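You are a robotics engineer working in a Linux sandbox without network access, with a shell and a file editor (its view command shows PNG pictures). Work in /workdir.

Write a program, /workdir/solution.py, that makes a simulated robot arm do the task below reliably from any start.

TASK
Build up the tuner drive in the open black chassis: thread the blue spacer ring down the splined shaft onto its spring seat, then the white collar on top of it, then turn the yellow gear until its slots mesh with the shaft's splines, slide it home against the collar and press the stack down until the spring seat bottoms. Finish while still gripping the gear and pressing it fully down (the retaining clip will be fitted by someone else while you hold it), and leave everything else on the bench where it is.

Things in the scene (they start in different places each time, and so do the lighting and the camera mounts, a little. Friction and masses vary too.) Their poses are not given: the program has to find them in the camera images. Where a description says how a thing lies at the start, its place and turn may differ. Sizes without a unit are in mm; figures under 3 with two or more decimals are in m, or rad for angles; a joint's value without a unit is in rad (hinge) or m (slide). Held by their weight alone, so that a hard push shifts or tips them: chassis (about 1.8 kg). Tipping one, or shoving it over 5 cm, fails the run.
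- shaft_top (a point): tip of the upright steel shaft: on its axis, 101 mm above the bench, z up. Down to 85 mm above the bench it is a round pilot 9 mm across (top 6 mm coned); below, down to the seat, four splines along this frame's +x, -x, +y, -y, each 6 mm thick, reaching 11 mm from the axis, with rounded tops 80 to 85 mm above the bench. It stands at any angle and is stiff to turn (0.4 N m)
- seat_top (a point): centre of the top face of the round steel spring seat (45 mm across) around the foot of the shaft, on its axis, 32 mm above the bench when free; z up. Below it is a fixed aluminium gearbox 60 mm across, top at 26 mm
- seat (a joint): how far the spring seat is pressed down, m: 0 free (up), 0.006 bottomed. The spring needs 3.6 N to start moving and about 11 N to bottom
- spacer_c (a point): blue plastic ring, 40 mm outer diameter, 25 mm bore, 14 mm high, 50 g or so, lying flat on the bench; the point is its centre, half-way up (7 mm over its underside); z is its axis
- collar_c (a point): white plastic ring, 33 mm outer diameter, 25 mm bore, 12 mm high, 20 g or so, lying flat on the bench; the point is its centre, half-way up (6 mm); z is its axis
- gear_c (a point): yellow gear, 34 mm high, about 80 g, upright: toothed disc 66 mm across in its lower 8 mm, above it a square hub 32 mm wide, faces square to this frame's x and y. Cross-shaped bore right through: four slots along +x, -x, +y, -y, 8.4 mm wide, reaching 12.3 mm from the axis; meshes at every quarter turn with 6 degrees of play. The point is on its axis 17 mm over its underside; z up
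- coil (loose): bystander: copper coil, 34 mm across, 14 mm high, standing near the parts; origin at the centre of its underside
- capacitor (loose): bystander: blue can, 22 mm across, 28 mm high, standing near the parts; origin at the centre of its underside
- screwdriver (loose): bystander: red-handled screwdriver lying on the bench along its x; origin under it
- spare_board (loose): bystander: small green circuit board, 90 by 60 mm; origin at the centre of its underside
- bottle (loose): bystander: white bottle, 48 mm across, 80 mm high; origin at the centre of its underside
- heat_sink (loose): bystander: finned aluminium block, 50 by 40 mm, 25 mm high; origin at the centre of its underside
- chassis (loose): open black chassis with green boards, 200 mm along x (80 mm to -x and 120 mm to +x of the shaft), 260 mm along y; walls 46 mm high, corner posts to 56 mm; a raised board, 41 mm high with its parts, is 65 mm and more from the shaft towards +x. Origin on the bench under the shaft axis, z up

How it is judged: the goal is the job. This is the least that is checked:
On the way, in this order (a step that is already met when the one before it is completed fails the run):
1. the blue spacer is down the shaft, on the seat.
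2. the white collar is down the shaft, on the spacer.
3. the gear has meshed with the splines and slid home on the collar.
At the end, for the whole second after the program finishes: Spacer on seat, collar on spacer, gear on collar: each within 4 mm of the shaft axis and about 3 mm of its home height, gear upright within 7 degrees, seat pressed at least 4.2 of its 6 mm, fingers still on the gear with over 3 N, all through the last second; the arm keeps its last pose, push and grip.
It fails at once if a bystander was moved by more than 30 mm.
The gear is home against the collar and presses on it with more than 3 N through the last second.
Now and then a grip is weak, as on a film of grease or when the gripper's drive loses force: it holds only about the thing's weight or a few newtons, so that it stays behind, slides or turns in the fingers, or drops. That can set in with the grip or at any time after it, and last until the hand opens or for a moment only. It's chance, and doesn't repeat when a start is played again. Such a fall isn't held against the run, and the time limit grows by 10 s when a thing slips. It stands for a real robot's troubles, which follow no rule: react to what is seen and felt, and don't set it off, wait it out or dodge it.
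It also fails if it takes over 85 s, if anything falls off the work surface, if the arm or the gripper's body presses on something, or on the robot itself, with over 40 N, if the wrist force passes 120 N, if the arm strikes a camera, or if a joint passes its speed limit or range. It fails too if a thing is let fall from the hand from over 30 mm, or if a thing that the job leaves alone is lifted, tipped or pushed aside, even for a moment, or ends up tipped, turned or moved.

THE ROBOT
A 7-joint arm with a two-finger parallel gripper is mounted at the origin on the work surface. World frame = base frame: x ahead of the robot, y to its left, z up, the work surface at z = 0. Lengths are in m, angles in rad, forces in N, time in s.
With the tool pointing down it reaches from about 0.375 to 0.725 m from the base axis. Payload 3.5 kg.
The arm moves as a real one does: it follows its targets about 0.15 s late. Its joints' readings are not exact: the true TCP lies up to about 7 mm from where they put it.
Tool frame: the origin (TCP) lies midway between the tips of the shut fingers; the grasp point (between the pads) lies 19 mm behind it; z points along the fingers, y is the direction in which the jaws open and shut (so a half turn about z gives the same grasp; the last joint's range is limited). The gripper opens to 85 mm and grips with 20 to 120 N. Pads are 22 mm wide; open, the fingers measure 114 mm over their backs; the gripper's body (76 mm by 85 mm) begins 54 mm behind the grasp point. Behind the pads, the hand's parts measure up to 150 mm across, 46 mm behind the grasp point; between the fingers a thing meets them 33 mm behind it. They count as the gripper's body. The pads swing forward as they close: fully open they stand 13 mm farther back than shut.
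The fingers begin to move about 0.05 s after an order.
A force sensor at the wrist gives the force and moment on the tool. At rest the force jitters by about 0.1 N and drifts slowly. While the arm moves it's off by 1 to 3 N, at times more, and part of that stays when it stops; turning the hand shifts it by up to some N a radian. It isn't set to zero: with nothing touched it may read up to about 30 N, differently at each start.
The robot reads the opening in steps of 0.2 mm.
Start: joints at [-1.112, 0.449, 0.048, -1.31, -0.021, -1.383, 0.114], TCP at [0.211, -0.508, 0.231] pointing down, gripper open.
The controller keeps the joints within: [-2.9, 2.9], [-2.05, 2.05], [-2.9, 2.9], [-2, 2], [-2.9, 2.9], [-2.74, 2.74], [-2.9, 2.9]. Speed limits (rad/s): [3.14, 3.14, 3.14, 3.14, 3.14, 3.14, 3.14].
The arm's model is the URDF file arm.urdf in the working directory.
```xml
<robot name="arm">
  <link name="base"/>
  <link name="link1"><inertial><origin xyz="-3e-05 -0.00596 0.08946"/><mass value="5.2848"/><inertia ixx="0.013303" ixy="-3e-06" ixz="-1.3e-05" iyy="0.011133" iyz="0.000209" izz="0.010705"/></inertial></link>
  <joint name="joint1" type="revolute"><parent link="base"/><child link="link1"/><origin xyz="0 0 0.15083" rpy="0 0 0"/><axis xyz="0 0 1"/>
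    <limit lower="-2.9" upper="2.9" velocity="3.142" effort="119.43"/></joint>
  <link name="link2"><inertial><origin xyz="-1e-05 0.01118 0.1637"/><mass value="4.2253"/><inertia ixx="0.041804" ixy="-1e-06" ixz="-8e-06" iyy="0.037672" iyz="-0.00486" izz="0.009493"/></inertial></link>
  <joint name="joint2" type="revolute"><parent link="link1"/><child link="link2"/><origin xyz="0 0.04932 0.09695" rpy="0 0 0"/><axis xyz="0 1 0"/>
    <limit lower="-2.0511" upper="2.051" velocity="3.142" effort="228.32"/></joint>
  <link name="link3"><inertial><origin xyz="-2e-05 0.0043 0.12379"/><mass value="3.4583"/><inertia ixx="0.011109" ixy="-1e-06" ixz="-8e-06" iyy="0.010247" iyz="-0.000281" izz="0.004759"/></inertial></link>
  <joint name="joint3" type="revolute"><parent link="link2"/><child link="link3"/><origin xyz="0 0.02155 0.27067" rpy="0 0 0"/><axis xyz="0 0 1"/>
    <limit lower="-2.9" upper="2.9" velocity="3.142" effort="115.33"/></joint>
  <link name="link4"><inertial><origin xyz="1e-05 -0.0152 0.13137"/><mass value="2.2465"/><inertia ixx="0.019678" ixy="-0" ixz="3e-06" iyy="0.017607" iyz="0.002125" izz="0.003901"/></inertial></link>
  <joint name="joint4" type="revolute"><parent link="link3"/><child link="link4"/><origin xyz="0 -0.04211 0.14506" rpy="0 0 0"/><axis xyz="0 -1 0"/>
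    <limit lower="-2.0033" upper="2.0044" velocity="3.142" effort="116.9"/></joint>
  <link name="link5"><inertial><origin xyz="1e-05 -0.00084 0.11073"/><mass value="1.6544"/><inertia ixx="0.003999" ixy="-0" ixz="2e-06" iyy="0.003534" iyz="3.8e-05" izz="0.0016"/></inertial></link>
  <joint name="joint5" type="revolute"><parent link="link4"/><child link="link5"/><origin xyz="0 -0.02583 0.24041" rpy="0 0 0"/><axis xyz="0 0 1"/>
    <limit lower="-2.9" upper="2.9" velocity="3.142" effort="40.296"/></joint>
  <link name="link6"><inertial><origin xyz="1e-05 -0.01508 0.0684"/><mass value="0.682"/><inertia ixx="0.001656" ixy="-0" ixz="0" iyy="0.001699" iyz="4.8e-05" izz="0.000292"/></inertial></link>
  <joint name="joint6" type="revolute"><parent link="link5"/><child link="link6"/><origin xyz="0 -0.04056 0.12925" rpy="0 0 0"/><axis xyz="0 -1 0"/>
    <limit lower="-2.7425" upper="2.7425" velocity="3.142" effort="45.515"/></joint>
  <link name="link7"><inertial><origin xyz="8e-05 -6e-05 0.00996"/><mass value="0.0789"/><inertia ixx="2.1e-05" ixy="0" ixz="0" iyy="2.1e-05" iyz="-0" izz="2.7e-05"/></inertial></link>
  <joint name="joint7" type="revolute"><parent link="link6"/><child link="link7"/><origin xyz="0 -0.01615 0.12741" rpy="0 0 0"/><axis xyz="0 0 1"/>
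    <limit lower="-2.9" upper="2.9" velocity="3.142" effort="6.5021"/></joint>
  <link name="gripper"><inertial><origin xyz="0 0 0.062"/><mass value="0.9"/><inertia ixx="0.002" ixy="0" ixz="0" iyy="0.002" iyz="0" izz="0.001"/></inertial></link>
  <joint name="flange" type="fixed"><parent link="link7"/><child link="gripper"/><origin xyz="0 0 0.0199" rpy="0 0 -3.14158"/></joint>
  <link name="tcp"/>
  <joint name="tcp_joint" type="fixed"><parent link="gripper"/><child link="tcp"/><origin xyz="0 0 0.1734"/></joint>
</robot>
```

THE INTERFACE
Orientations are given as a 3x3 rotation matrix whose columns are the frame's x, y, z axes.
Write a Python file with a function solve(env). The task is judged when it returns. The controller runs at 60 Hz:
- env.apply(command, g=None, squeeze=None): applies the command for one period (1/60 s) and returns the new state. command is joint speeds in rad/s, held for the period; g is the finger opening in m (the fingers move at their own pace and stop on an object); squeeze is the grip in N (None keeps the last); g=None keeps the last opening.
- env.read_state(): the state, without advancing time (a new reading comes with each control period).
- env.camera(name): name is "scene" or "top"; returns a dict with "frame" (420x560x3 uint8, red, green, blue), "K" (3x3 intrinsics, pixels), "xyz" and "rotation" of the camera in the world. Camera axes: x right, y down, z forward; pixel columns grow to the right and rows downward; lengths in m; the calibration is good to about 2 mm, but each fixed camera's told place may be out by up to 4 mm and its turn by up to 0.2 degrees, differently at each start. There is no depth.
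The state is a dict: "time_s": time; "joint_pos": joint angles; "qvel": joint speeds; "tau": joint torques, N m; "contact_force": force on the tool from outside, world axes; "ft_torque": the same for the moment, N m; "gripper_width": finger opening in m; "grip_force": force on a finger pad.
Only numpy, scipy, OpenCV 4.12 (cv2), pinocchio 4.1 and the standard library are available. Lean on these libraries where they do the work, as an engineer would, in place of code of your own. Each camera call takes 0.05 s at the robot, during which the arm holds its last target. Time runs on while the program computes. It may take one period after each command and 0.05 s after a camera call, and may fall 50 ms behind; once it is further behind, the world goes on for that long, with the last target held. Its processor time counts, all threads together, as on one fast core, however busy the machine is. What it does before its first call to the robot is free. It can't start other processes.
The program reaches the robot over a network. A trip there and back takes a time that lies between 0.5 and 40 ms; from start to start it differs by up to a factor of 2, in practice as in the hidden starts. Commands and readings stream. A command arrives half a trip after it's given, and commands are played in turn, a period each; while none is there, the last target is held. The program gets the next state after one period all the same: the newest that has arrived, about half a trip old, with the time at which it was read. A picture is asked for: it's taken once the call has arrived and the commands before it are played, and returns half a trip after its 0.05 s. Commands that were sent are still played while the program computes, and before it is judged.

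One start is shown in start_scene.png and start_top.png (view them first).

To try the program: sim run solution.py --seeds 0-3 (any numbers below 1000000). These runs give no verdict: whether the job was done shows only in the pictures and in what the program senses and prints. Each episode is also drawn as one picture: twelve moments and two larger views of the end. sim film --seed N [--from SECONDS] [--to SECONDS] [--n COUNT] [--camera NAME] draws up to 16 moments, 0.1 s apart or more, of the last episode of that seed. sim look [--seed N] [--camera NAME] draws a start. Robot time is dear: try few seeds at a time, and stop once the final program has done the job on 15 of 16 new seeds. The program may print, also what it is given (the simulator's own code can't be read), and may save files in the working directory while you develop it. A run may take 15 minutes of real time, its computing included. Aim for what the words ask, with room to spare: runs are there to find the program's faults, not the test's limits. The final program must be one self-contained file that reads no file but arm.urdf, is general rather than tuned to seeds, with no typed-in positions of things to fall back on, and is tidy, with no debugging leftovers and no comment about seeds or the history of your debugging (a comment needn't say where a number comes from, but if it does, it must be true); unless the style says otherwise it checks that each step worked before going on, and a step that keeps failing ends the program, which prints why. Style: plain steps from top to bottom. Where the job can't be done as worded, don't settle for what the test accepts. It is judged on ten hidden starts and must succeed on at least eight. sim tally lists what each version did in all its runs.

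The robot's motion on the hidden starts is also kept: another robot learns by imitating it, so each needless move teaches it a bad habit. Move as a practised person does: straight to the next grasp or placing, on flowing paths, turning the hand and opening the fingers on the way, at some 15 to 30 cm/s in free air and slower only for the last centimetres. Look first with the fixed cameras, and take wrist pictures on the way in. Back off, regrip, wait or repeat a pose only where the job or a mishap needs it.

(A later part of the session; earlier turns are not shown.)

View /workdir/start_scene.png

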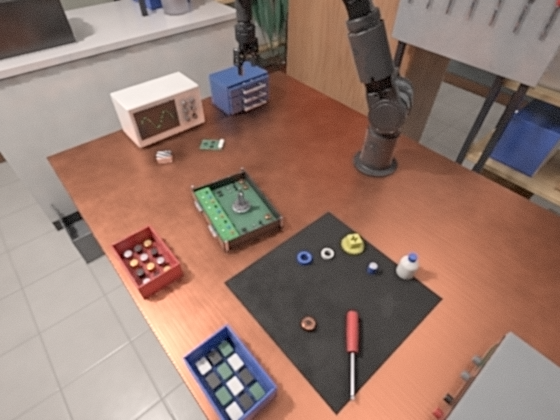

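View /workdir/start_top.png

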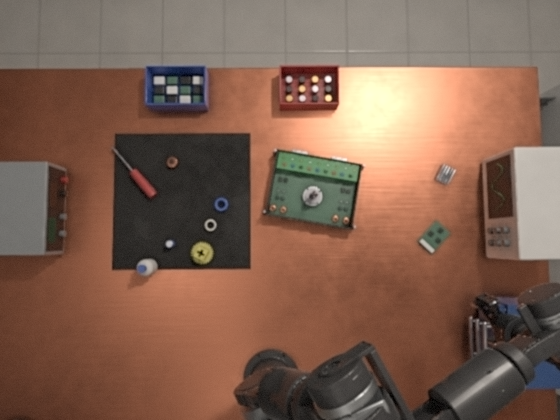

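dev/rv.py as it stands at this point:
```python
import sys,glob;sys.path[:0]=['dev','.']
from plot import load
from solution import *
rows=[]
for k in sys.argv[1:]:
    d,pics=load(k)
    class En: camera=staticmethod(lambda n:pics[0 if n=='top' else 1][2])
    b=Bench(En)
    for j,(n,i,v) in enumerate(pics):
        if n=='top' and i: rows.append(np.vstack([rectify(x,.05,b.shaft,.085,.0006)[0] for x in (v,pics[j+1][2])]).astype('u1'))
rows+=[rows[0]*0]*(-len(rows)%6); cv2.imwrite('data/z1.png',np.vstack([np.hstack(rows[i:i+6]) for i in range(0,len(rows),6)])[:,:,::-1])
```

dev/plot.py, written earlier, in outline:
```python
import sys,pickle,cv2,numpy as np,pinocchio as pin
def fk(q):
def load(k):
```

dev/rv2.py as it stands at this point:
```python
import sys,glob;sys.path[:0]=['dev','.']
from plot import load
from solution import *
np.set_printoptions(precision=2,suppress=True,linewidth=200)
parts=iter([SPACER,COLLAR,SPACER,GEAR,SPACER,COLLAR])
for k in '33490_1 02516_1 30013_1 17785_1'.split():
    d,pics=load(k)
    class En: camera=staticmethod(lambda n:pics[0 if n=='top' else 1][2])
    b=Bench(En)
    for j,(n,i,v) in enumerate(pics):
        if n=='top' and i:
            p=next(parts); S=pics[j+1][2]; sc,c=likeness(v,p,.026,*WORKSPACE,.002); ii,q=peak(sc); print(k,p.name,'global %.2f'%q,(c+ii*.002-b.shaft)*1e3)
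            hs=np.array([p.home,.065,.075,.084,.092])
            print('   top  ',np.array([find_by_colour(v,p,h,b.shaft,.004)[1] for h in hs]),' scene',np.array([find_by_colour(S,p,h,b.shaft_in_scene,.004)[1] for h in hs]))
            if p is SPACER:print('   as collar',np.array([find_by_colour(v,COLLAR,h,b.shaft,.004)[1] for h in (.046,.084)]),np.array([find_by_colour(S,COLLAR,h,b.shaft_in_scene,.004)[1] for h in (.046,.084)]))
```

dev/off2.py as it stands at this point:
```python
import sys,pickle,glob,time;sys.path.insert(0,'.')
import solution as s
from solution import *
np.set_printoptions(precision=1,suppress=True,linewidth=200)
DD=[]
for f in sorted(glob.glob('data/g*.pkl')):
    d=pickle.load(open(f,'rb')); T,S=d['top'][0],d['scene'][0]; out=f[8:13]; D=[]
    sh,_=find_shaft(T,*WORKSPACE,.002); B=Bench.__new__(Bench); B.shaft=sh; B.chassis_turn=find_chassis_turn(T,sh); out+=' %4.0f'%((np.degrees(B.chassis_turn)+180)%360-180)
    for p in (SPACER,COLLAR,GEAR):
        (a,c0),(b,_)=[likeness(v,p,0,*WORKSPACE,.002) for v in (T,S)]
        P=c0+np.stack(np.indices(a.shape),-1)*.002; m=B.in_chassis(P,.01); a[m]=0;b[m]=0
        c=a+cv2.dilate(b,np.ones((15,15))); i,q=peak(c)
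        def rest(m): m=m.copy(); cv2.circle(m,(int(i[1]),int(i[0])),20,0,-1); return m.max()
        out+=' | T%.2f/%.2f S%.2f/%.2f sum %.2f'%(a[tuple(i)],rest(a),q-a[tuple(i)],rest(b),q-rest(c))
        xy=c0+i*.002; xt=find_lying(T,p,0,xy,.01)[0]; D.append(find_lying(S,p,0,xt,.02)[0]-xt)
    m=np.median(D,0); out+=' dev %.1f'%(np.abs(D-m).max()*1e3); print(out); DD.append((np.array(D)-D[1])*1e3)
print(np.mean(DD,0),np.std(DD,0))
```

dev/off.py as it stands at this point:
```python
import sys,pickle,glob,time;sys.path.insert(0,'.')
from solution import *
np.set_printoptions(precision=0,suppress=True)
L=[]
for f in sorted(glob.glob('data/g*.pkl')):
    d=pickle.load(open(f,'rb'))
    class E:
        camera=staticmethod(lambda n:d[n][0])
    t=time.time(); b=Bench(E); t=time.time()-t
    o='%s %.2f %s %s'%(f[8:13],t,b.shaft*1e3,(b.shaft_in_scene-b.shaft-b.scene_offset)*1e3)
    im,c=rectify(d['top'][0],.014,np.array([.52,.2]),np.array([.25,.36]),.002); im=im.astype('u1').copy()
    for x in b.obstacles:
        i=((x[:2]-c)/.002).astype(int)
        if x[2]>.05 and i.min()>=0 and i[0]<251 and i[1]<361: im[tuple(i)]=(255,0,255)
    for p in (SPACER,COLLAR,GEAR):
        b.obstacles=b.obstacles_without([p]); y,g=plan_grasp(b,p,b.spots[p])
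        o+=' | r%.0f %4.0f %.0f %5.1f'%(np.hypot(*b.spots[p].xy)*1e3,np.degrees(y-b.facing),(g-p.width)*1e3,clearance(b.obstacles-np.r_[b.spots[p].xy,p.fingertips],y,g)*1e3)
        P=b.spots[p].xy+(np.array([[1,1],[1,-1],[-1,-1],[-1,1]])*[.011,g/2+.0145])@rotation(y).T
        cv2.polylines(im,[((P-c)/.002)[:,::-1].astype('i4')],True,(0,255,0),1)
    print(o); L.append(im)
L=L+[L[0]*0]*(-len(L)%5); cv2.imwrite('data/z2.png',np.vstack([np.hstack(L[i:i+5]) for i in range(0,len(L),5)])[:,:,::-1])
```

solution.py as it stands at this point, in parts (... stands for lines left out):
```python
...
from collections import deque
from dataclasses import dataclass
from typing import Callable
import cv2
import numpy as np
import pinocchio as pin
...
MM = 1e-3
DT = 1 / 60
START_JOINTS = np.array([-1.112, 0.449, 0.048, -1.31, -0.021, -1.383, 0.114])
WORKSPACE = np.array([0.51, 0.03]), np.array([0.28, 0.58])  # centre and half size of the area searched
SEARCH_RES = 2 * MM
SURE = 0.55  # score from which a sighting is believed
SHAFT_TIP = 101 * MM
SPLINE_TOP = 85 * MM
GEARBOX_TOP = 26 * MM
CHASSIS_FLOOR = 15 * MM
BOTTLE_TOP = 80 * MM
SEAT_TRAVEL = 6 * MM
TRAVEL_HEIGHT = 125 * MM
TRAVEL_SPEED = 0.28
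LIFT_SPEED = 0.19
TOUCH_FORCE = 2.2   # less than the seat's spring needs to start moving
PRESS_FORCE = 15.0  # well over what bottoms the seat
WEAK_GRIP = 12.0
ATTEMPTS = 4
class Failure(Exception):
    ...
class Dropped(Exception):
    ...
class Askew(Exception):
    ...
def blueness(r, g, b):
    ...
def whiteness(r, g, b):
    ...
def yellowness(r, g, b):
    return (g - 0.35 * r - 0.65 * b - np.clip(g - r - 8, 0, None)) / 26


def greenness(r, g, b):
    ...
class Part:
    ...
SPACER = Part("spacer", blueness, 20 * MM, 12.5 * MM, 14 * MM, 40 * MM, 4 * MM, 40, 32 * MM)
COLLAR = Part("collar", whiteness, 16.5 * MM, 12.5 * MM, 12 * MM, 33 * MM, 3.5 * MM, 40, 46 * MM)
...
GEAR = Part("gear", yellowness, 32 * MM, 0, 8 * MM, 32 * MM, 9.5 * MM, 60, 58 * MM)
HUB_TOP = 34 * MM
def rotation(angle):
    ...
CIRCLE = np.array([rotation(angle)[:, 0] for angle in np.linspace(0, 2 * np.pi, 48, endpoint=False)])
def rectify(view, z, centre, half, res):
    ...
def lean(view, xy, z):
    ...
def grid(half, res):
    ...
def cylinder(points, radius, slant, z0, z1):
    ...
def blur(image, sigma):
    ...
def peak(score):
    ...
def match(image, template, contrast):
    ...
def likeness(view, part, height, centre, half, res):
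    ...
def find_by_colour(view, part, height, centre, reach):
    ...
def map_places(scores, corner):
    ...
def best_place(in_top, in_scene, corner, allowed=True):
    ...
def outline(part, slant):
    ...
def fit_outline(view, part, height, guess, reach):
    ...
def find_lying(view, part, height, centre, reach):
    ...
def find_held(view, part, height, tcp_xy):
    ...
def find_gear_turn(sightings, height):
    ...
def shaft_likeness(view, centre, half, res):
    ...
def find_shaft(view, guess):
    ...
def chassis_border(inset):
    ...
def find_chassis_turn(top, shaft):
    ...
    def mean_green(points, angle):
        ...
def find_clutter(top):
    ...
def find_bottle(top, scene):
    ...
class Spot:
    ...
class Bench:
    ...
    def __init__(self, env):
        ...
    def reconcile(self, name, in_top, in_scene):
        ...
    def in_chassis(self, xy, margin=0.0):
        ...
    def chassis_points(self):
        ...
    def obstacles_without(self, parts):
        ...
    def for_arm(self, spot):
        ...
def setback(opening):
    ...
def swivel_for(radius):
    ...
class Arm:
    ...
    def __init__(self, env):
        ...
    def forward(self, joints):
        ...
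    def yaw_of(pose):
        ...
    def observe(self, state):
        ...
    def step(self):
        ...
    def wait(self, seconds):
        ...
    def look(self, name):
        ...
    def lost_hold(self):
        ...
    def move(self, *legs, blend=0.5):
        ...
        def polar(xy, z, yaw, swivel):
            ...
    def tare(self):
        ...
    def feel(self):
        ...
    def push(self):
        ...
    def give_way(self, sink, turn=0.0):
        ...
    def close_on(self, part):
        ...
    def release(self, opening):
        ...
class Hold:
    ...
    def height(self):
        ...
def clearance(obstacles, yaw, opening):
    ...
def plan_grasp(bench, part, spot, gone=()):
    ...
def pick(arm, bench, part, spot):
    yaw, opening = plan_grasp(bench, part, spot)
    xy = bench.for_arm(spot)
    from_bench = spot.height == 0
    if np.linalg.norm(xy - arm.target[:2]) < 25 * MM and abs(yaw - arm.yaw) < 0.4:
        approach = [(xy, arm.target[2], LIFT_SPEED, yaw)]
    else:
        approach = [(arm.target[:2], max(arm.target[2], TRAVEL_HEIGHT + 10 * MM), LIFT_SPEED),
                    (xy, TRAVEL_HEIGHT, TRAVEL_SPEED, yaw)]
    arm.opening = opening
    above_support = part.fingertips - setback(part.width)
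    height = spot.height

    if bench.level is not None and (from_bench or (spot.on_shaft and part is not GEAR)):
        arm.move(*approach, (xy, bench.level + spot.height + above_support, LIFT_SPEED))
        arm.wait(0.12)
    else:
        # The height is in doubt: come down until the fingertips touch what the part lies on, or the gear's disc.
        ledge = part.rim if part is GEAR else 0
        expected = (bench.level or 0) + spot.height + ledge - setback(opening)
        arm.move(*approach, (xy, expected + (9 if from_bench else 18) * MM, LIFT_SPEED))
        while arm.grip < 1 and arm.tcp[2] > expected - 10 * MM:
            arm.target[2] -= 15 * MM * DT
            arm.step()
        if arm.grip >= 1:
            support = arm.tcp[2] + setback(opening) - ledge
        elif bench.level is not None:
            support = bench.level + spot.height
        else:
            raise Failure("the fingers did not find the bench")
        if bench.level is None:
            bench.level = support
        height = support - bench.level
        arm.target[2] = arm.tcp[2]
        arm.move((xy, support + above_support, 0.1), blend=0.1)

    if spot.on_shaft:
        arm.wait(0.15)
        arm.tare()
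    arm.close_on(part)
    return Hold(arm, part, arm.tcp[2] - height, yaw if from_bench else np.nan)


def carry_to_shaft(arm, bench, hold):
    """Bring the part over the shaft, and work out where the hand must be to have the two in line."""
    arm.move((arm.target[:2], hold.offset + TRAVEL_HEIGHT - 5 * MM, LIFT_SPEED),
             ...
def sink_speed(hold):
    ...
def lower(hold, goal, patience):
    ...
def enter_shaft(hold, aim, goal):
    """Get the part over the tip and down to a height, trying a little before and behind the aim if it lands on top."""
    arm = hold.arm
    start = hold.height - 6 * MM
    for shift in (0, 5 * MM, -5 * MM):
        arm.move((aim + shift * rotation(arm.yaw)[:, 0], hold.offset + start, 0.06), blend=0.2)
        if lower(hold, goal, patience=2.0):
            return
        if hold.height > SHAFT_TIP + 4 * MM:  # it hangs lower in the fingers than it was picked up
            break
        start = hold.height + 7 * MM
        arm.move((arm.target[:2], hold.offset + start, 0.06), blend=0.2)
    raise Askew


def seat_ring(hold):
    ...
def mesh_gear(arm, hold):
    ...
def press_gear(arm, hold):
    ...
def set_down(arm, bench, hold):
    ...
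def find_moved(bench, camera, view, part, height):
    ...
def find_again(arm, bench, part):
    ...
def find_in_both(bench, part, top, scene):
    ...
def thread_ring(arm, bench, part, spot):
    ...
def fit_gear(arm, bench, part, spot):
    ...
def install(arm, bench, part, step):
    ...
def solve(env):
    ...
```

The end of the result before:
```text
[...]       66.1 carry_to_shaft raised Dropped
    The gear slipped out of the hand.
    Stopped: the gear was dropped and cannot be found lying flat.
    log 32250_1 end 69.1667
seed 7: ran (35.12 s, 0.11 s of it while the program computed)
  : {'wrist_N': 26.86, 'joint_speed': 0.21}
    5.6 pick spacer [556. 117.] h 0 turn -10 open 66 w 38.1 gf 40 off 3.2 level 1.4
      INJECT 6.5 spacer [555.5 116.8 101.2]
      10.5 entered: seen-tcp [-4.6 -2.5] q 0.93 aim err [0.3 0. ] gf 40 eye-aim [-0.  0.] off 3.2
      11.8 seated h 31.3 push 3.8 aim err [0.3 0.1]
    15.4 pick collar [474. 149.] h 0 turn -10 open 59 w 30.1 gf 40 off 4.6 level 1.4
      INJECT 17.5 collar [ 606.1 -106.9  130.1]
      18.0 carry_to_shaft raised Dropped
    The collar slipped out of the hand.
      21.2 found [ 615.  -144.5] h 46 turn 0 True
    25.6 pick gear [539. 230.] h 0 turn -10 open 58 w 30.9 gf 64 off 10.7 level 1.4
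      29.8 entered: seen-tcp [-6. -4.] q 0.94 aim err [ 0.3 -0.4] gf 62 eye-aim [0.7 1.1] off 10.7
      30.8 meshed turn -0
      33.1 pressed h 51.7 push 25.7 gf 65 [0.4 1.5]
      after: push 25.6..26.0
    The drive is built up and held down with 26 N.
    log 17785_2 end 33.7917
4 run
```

```bash
cd /workdir; sim tally | tail -3; python dev/rv.py 08971_2 32250_1 17785_2;  python dev/plot.py 32250_1 13.5 41; cp data/p.png data/p0.png; python dev/plot.py 08971_2 41 48
```

View /workdir/data/z1.png

View /workdir/data/p0.png

View /workdir/data/p.png

```text
version 8, dev/run.py: 4 runs, on seeds 0,2-3,7; peak wrist force 27 N, highest fall 94 mm, largest shift of a thing to be left alone 0 mm
version 9, dev/run.py: 4 runs, on seeds 1,5-7; peak wrist force 28 N, highest fall 72 mm, largest shift of a thing to be left alone 0 mm
The program as it stands hasn't run.
```

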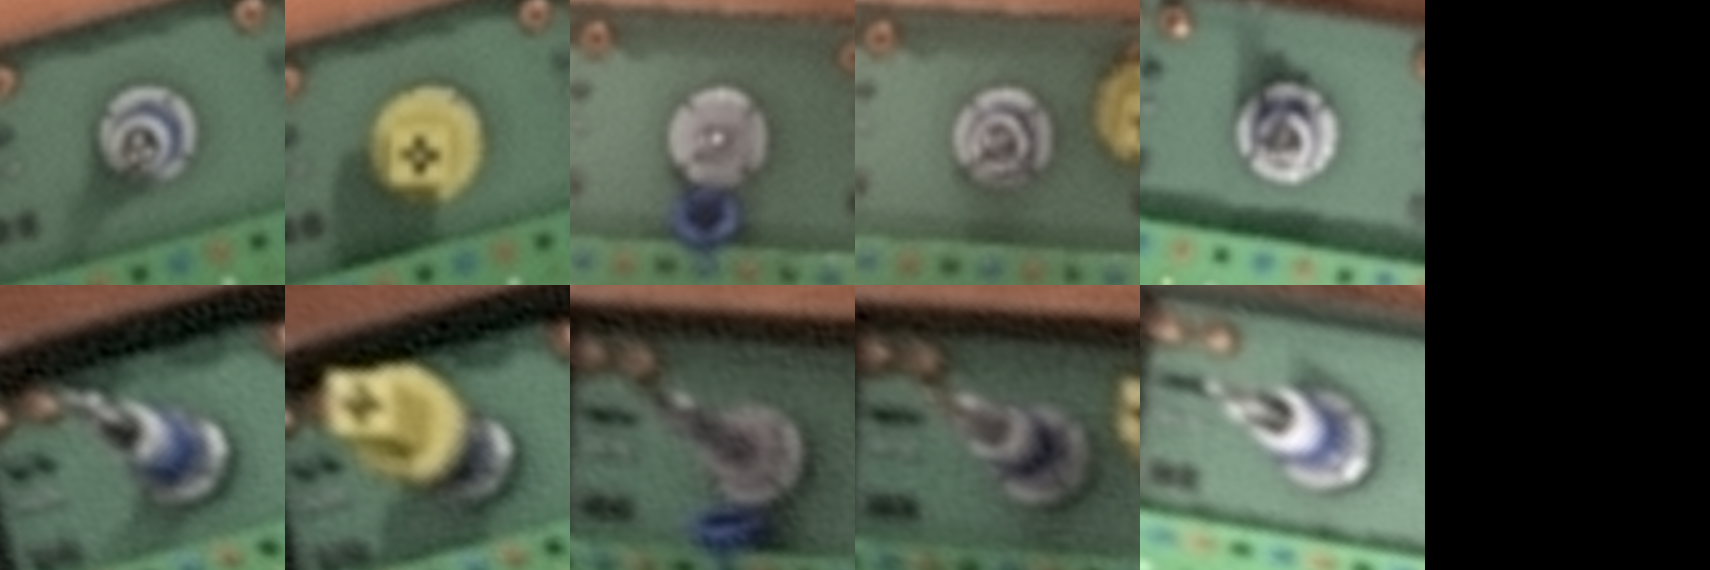

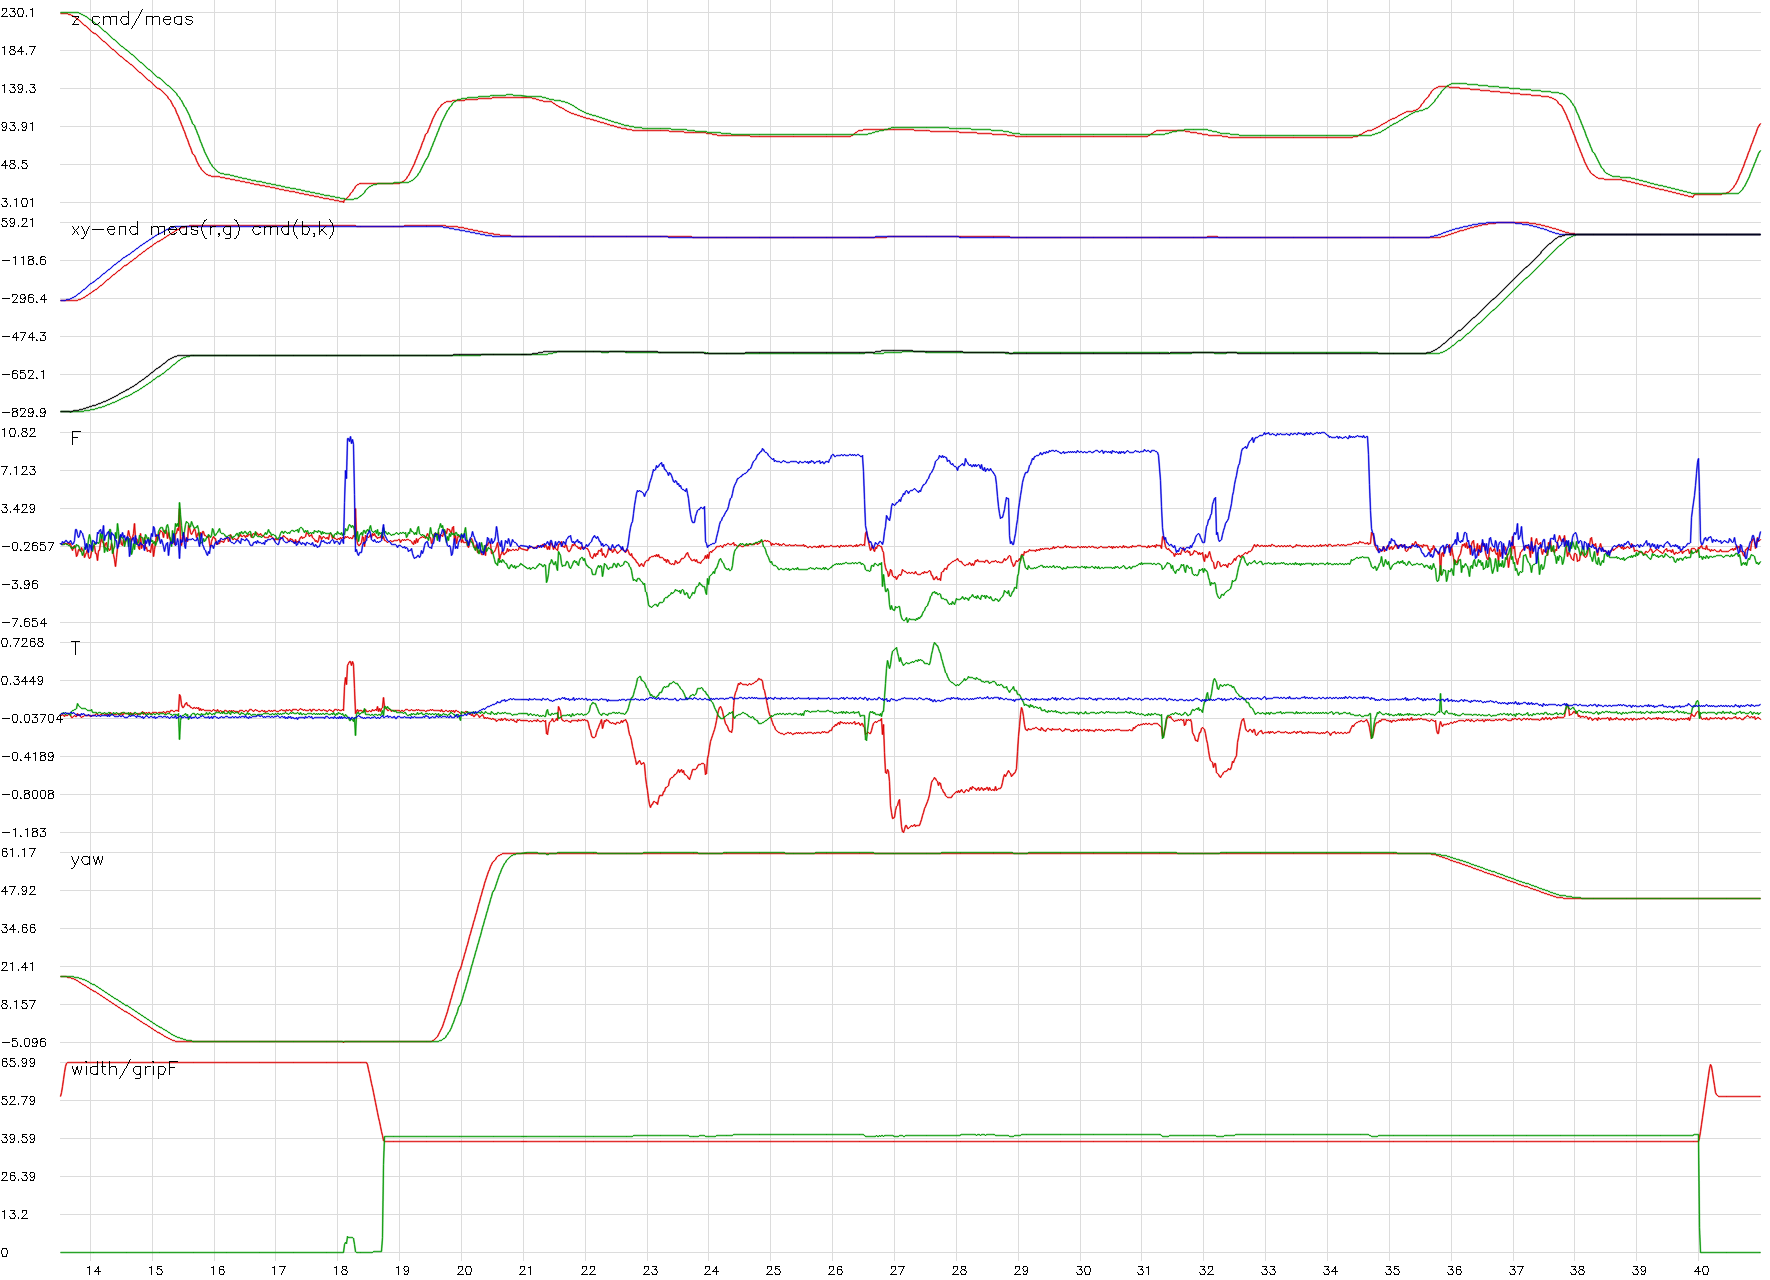

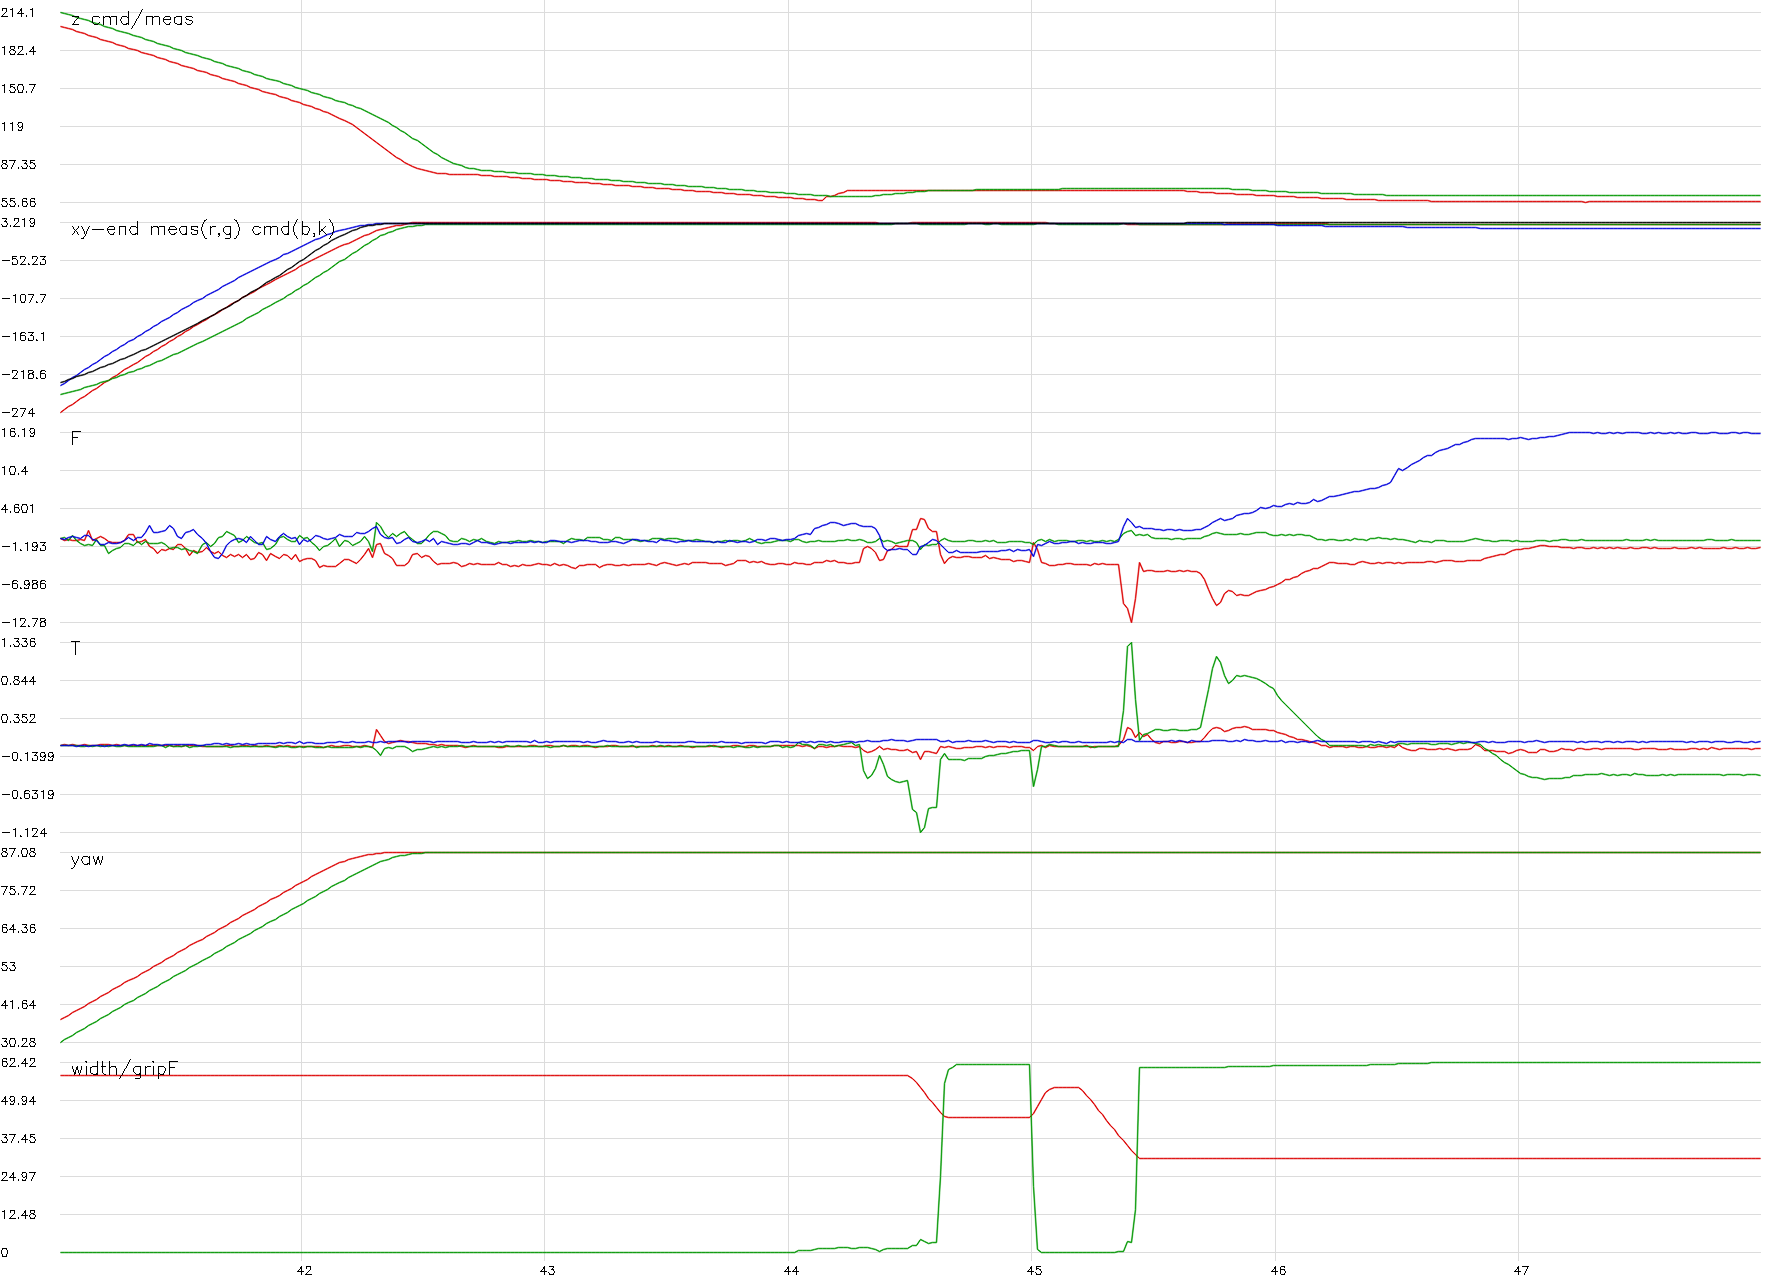

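```bash
cd /workdir; cat > dev/rv3.py <<'E'
import sys,glob;sys.path[:0]=['dev','.']
from plot import load
from solution import *
d,pics=load('32250_1')
class En: camera=staticmethod(lambda n:pics[0 if n=='top' else 1][2])
b=Bench(En); T,S=pics[-2][2],pics[-1][2]
sc,c=likeness(T,GEAR,.026,*WORKSPACE,.002); i,q=peak(sc); xy=c+i*.002; print(xy,q,find_moved(b,'top',T,GEAR,.026))
o=[]
for v in (T,S):
    im,_=rectify(v,.026,xy,.12,.0006); o.append(np.hstack([im,np.dstack([np.clip(yellowness(*cv2.split(im))*120+60,0,255)]*3)]))
    print(im[200,240],im[200,50],im[100,120])
cv2.imwrite('data/z1.png',np.vstack(o).astype('u1')[:,:,::-1])
E
python dev/rv3.py
```

View /workdir/data/z1.png

```text
[ 0.546 -0.066] 0.532956063747406 (array([ 0.543, -0.067]), 0.532956063747406)
[139.05124 122.47049  75.05453] [143.14812 137.51576 138.96994] [102.419395  81.213875  64.20539 ]
[101.26284   85.28322   60.772224] [84.263466 82.221634 85.98251 ] [41.120102 27.66042  17.327389]
```

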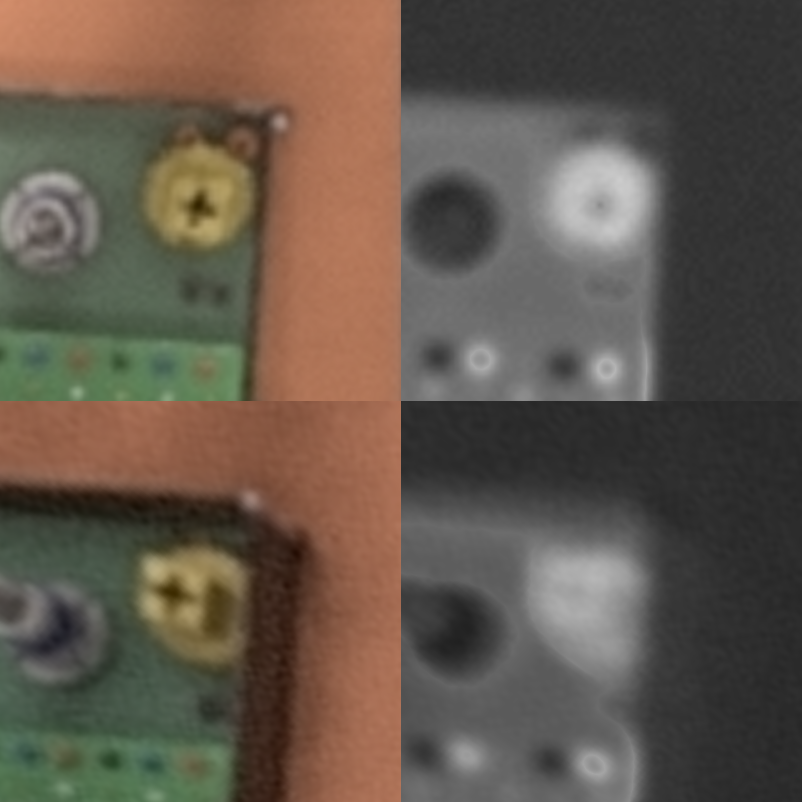

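```bash
cd /workdir; python - <<'E'
s=open('solution.py').read()
def sub(a,b):
    global s
    assert a in s,a
    s=s.replace(a,b)
sub("np.clip(g - r - 8, 0, None)) / 26","np.clip(g - r, 0, None)) / 22")
sub("""        if hold.height > SHAFT_TIP + 4 * MM:  # it hangs lower in the fingers than it was picked up
            break
""","""        if not SPLINE_TOP + 3 * MM < hold.height < SHAFT_TIP + 4 * MM:  # not on the tip: tilted, or hanging low
            break
""")
sub("""        arm.move(*approach, (xy, bench.level + spot.height + above_support, LIFT_SPEED))
        arm.wait(0.12)
""","""        arm.move(*approach, (xy, bench.level + spot.height + above_support, LIFT_SPEED))
        arm.wait(0.12)
        arm.tare()
""")
sub("""        while arm.grip < 1 and arm.tcp[2] > expected - 10 * MM:
""","""        if spot.on_shaft:
            arm.wait(0.25)
            arm.tare()
        while arm.grip < 0.5 and arm.tcp[2] > expected - 10 * MM:
""")
sub("if arm.grip >= 1:","if arm.grip >= 0.5:")
sub("""        arm.move((xy, support + above_support, 0.1), blend=0.1)

    if spot.on_shaft:
        arm.wait(0.15)
        arm.tare()
""","""        arm.move((xy, support + above_support + (MM if part is GEAR else 0), 0.1), blend=0.1)
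        arm.wait(0.3 if part is GEAR else 0)  # the fingertips must be off the disc before they close over it

""")
open('solution.py','w').write(s)
E
python dev/rv3.py | head -1; python dev/rv2.py | grep -A1 gear; python dev/off2.py | awk '{print $1,$14,$15,$17,$19}' | column -c 200; python dev/off.py | wc -l; python dev/held2.py | tail -22; sed -n '/^def pick/,/^def carry/p' solution.py
```

```text
[ 0.546 -0.068] 0.9616605043411255 (array([ 0.5435, -0.067 ]), 0.9616605043411255)
30013_1 gear global 0.90 [ 4.5 -4.5]
   top   [0.93 0.94 0.94 0.94 0.93]  scene [0.84 0.86 0.82 0.53 0.37]
33
 01640_1 th  -17 q 0.75 [ 7.8 11.3 16.4  0.9 -1.8  5.1]
   08971 th  -60 q 0.94 [-0.6 -1.2 -1.2  0.4 -0.1  1. ]
 08971_1 th  -60 q 0.93 [-1.7 -0.5 -1.2 -2.3 -0.8 -0.6]
 08971_2 th   24 q 0.94 [  19.2   16.5   16.5   19.   334.3   20.2]
 13798_0 th  -12 q 0.96 [-2.4 -4.7 -5.2 -3.1 -3.4 -3.6]
 13798_1 th  -15 q 0.96 [-4.6 -7.2 -6.7  1.4  0.  -0.4]
 17087_0 th  -12 q 0.96 [ 1.5 -0.4 -0.4 -2.5 -3.9 -1.5]
 17785_0 th    0 q 0.94 [ 0.7 -1.3 -1.1 -3.3 -2.4  0.8]
 17785_2 th    0 q 0.94 [  1.2  -1.3  -1.3  -1.9 302.1  -1.4]
   30013 th   -3 q 0.96 [ 0.1 -4.  -5.3 -1.6  7.4 -3.5]
 30013_1 th   -7 q 0.97 [-12.8 -16.8 -17.9 505.5  -3.6 -10.3]
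 32250_0 th  -18 q 0.79 [-1.5 -1.  -1.  -1.7 -0.5 -0.5]
 33490_1 th  -44 q 0.96 [ 1.   0.4  0.4 -1.   0.9  1. ]
 40966_0 th  -26 q 0.94 [ 1.8  0.7  0.7 -1.4 -1.8  0.2]
 49475_0 th  -14 q 0.94 [ 2.6 -0.1  6.7 -4.5 -2.9  0.8]
 68036_0 th  -42 q 0.77 [ 1.6  0.   0.   2.2 -1.1  1.5]
 75536_0 th  -66 q 0.59 [ 3.   7.   8.6 -0.4  0.3  7.6]
colour edge edge7 spacer collar used [ 1.  -0.1  0.5 29.7 36.6  1. ] [   6.1    7.     8.   119.   103.     6. ]
def pick(arm, bench, part, spot):
    yaw, opening = plan_grasp(bench, part, spot)
    xy = bench.for_arm(spot)
    from_bench = spot.height == 0
    if np.linalg.norm(xy - arm.target[:2]) < 25 * MM and abs(yaw - arm.yaw) < 0.4:
        approach = [(xy, arm.target[2], LIFT_SPEED, yaw)]
    else:
        approach = [(arm.target[:2], max(arm.target[2], TRAVEL_HEIGHT + 10 * MM), LIFT_SPEED),
                    (xy, TRAVEL_HEIGHT, TRAVEL_SPEED, yaw)]
    arm.opening = opening
    above_support = part.fingertips - setback(part.width)
    height = spot.height

    if bench.level is not None and (from_bench or (spot.on_shaft and part is not GEAR)):
        arm.move(*approach, (xy, bench.level + spot.height + above_support, LIFT_SPEED))
        arm.wait(0.12)
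        arm.tare()
    else:
        # The height is in doubt: come down until the fingertips touch what the part lies on, or the gear's disc.
        ledge = part.rim if part is GEAR else 0
        expected = (bench.level or 0) + spot.height + ledge - setback(opening)
        arm.move(*approach, (xy, expected + (9 if from_bench else 18) * MM, LIFT_SPEED))
        if spot.on_shaft:
            arm.wait(0.25)
            arm.tare()
        while arm.grip < 0.5 and arm.tcp[2] > expected - 10 * MM:
            arm.target[2] -= 15 * MM * DT
            arm.step()
        if arm.grip >= 0.5:
            support = arm.tcp[2] + setback(opening) - ledge
        elif bench.level is not None:
            support = bench.level + spot.height
        else:
            raise Failure("the fingers did not find the bench")
        if bench.level is None:
            bench.level = support
        height = support - bench.level
        arm.target[2] = arm.tcp[2]
        arm.move((xy, support + above_support + (MM if part is GEAR else 0), 0.1), blend=0.1)
        arm.wait(0.3 if part is GEAR else 0)  # the fingertips must be off the disc before they close over it

    arm.close_on(part)
    return Hold(arm, part, arm.tcp[2] - height, yaw if from_bench else np.nan)


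def carry_to_shaft(arm, bench, hold):
bash: column: command not found
Traceback (most recent call last):
  File "/workdir/dev/off2.py", line 8, in <module>
    sh,_=find_shaft(T,*WORKSPACE,.002); B=Bench.__new__(Bench); B.shaft=sh; B.chassis_turn=find_chassis_turn(T,sh); out+=' %4.0f'%((np.degrees(B.chassis_turn)+180)%360-180)
         ~~~~~~~~~~^^^^^^^^^^^^^^^^^^^
TypeError: find_shaft() takes 2 positional arguments but 4 were given
```

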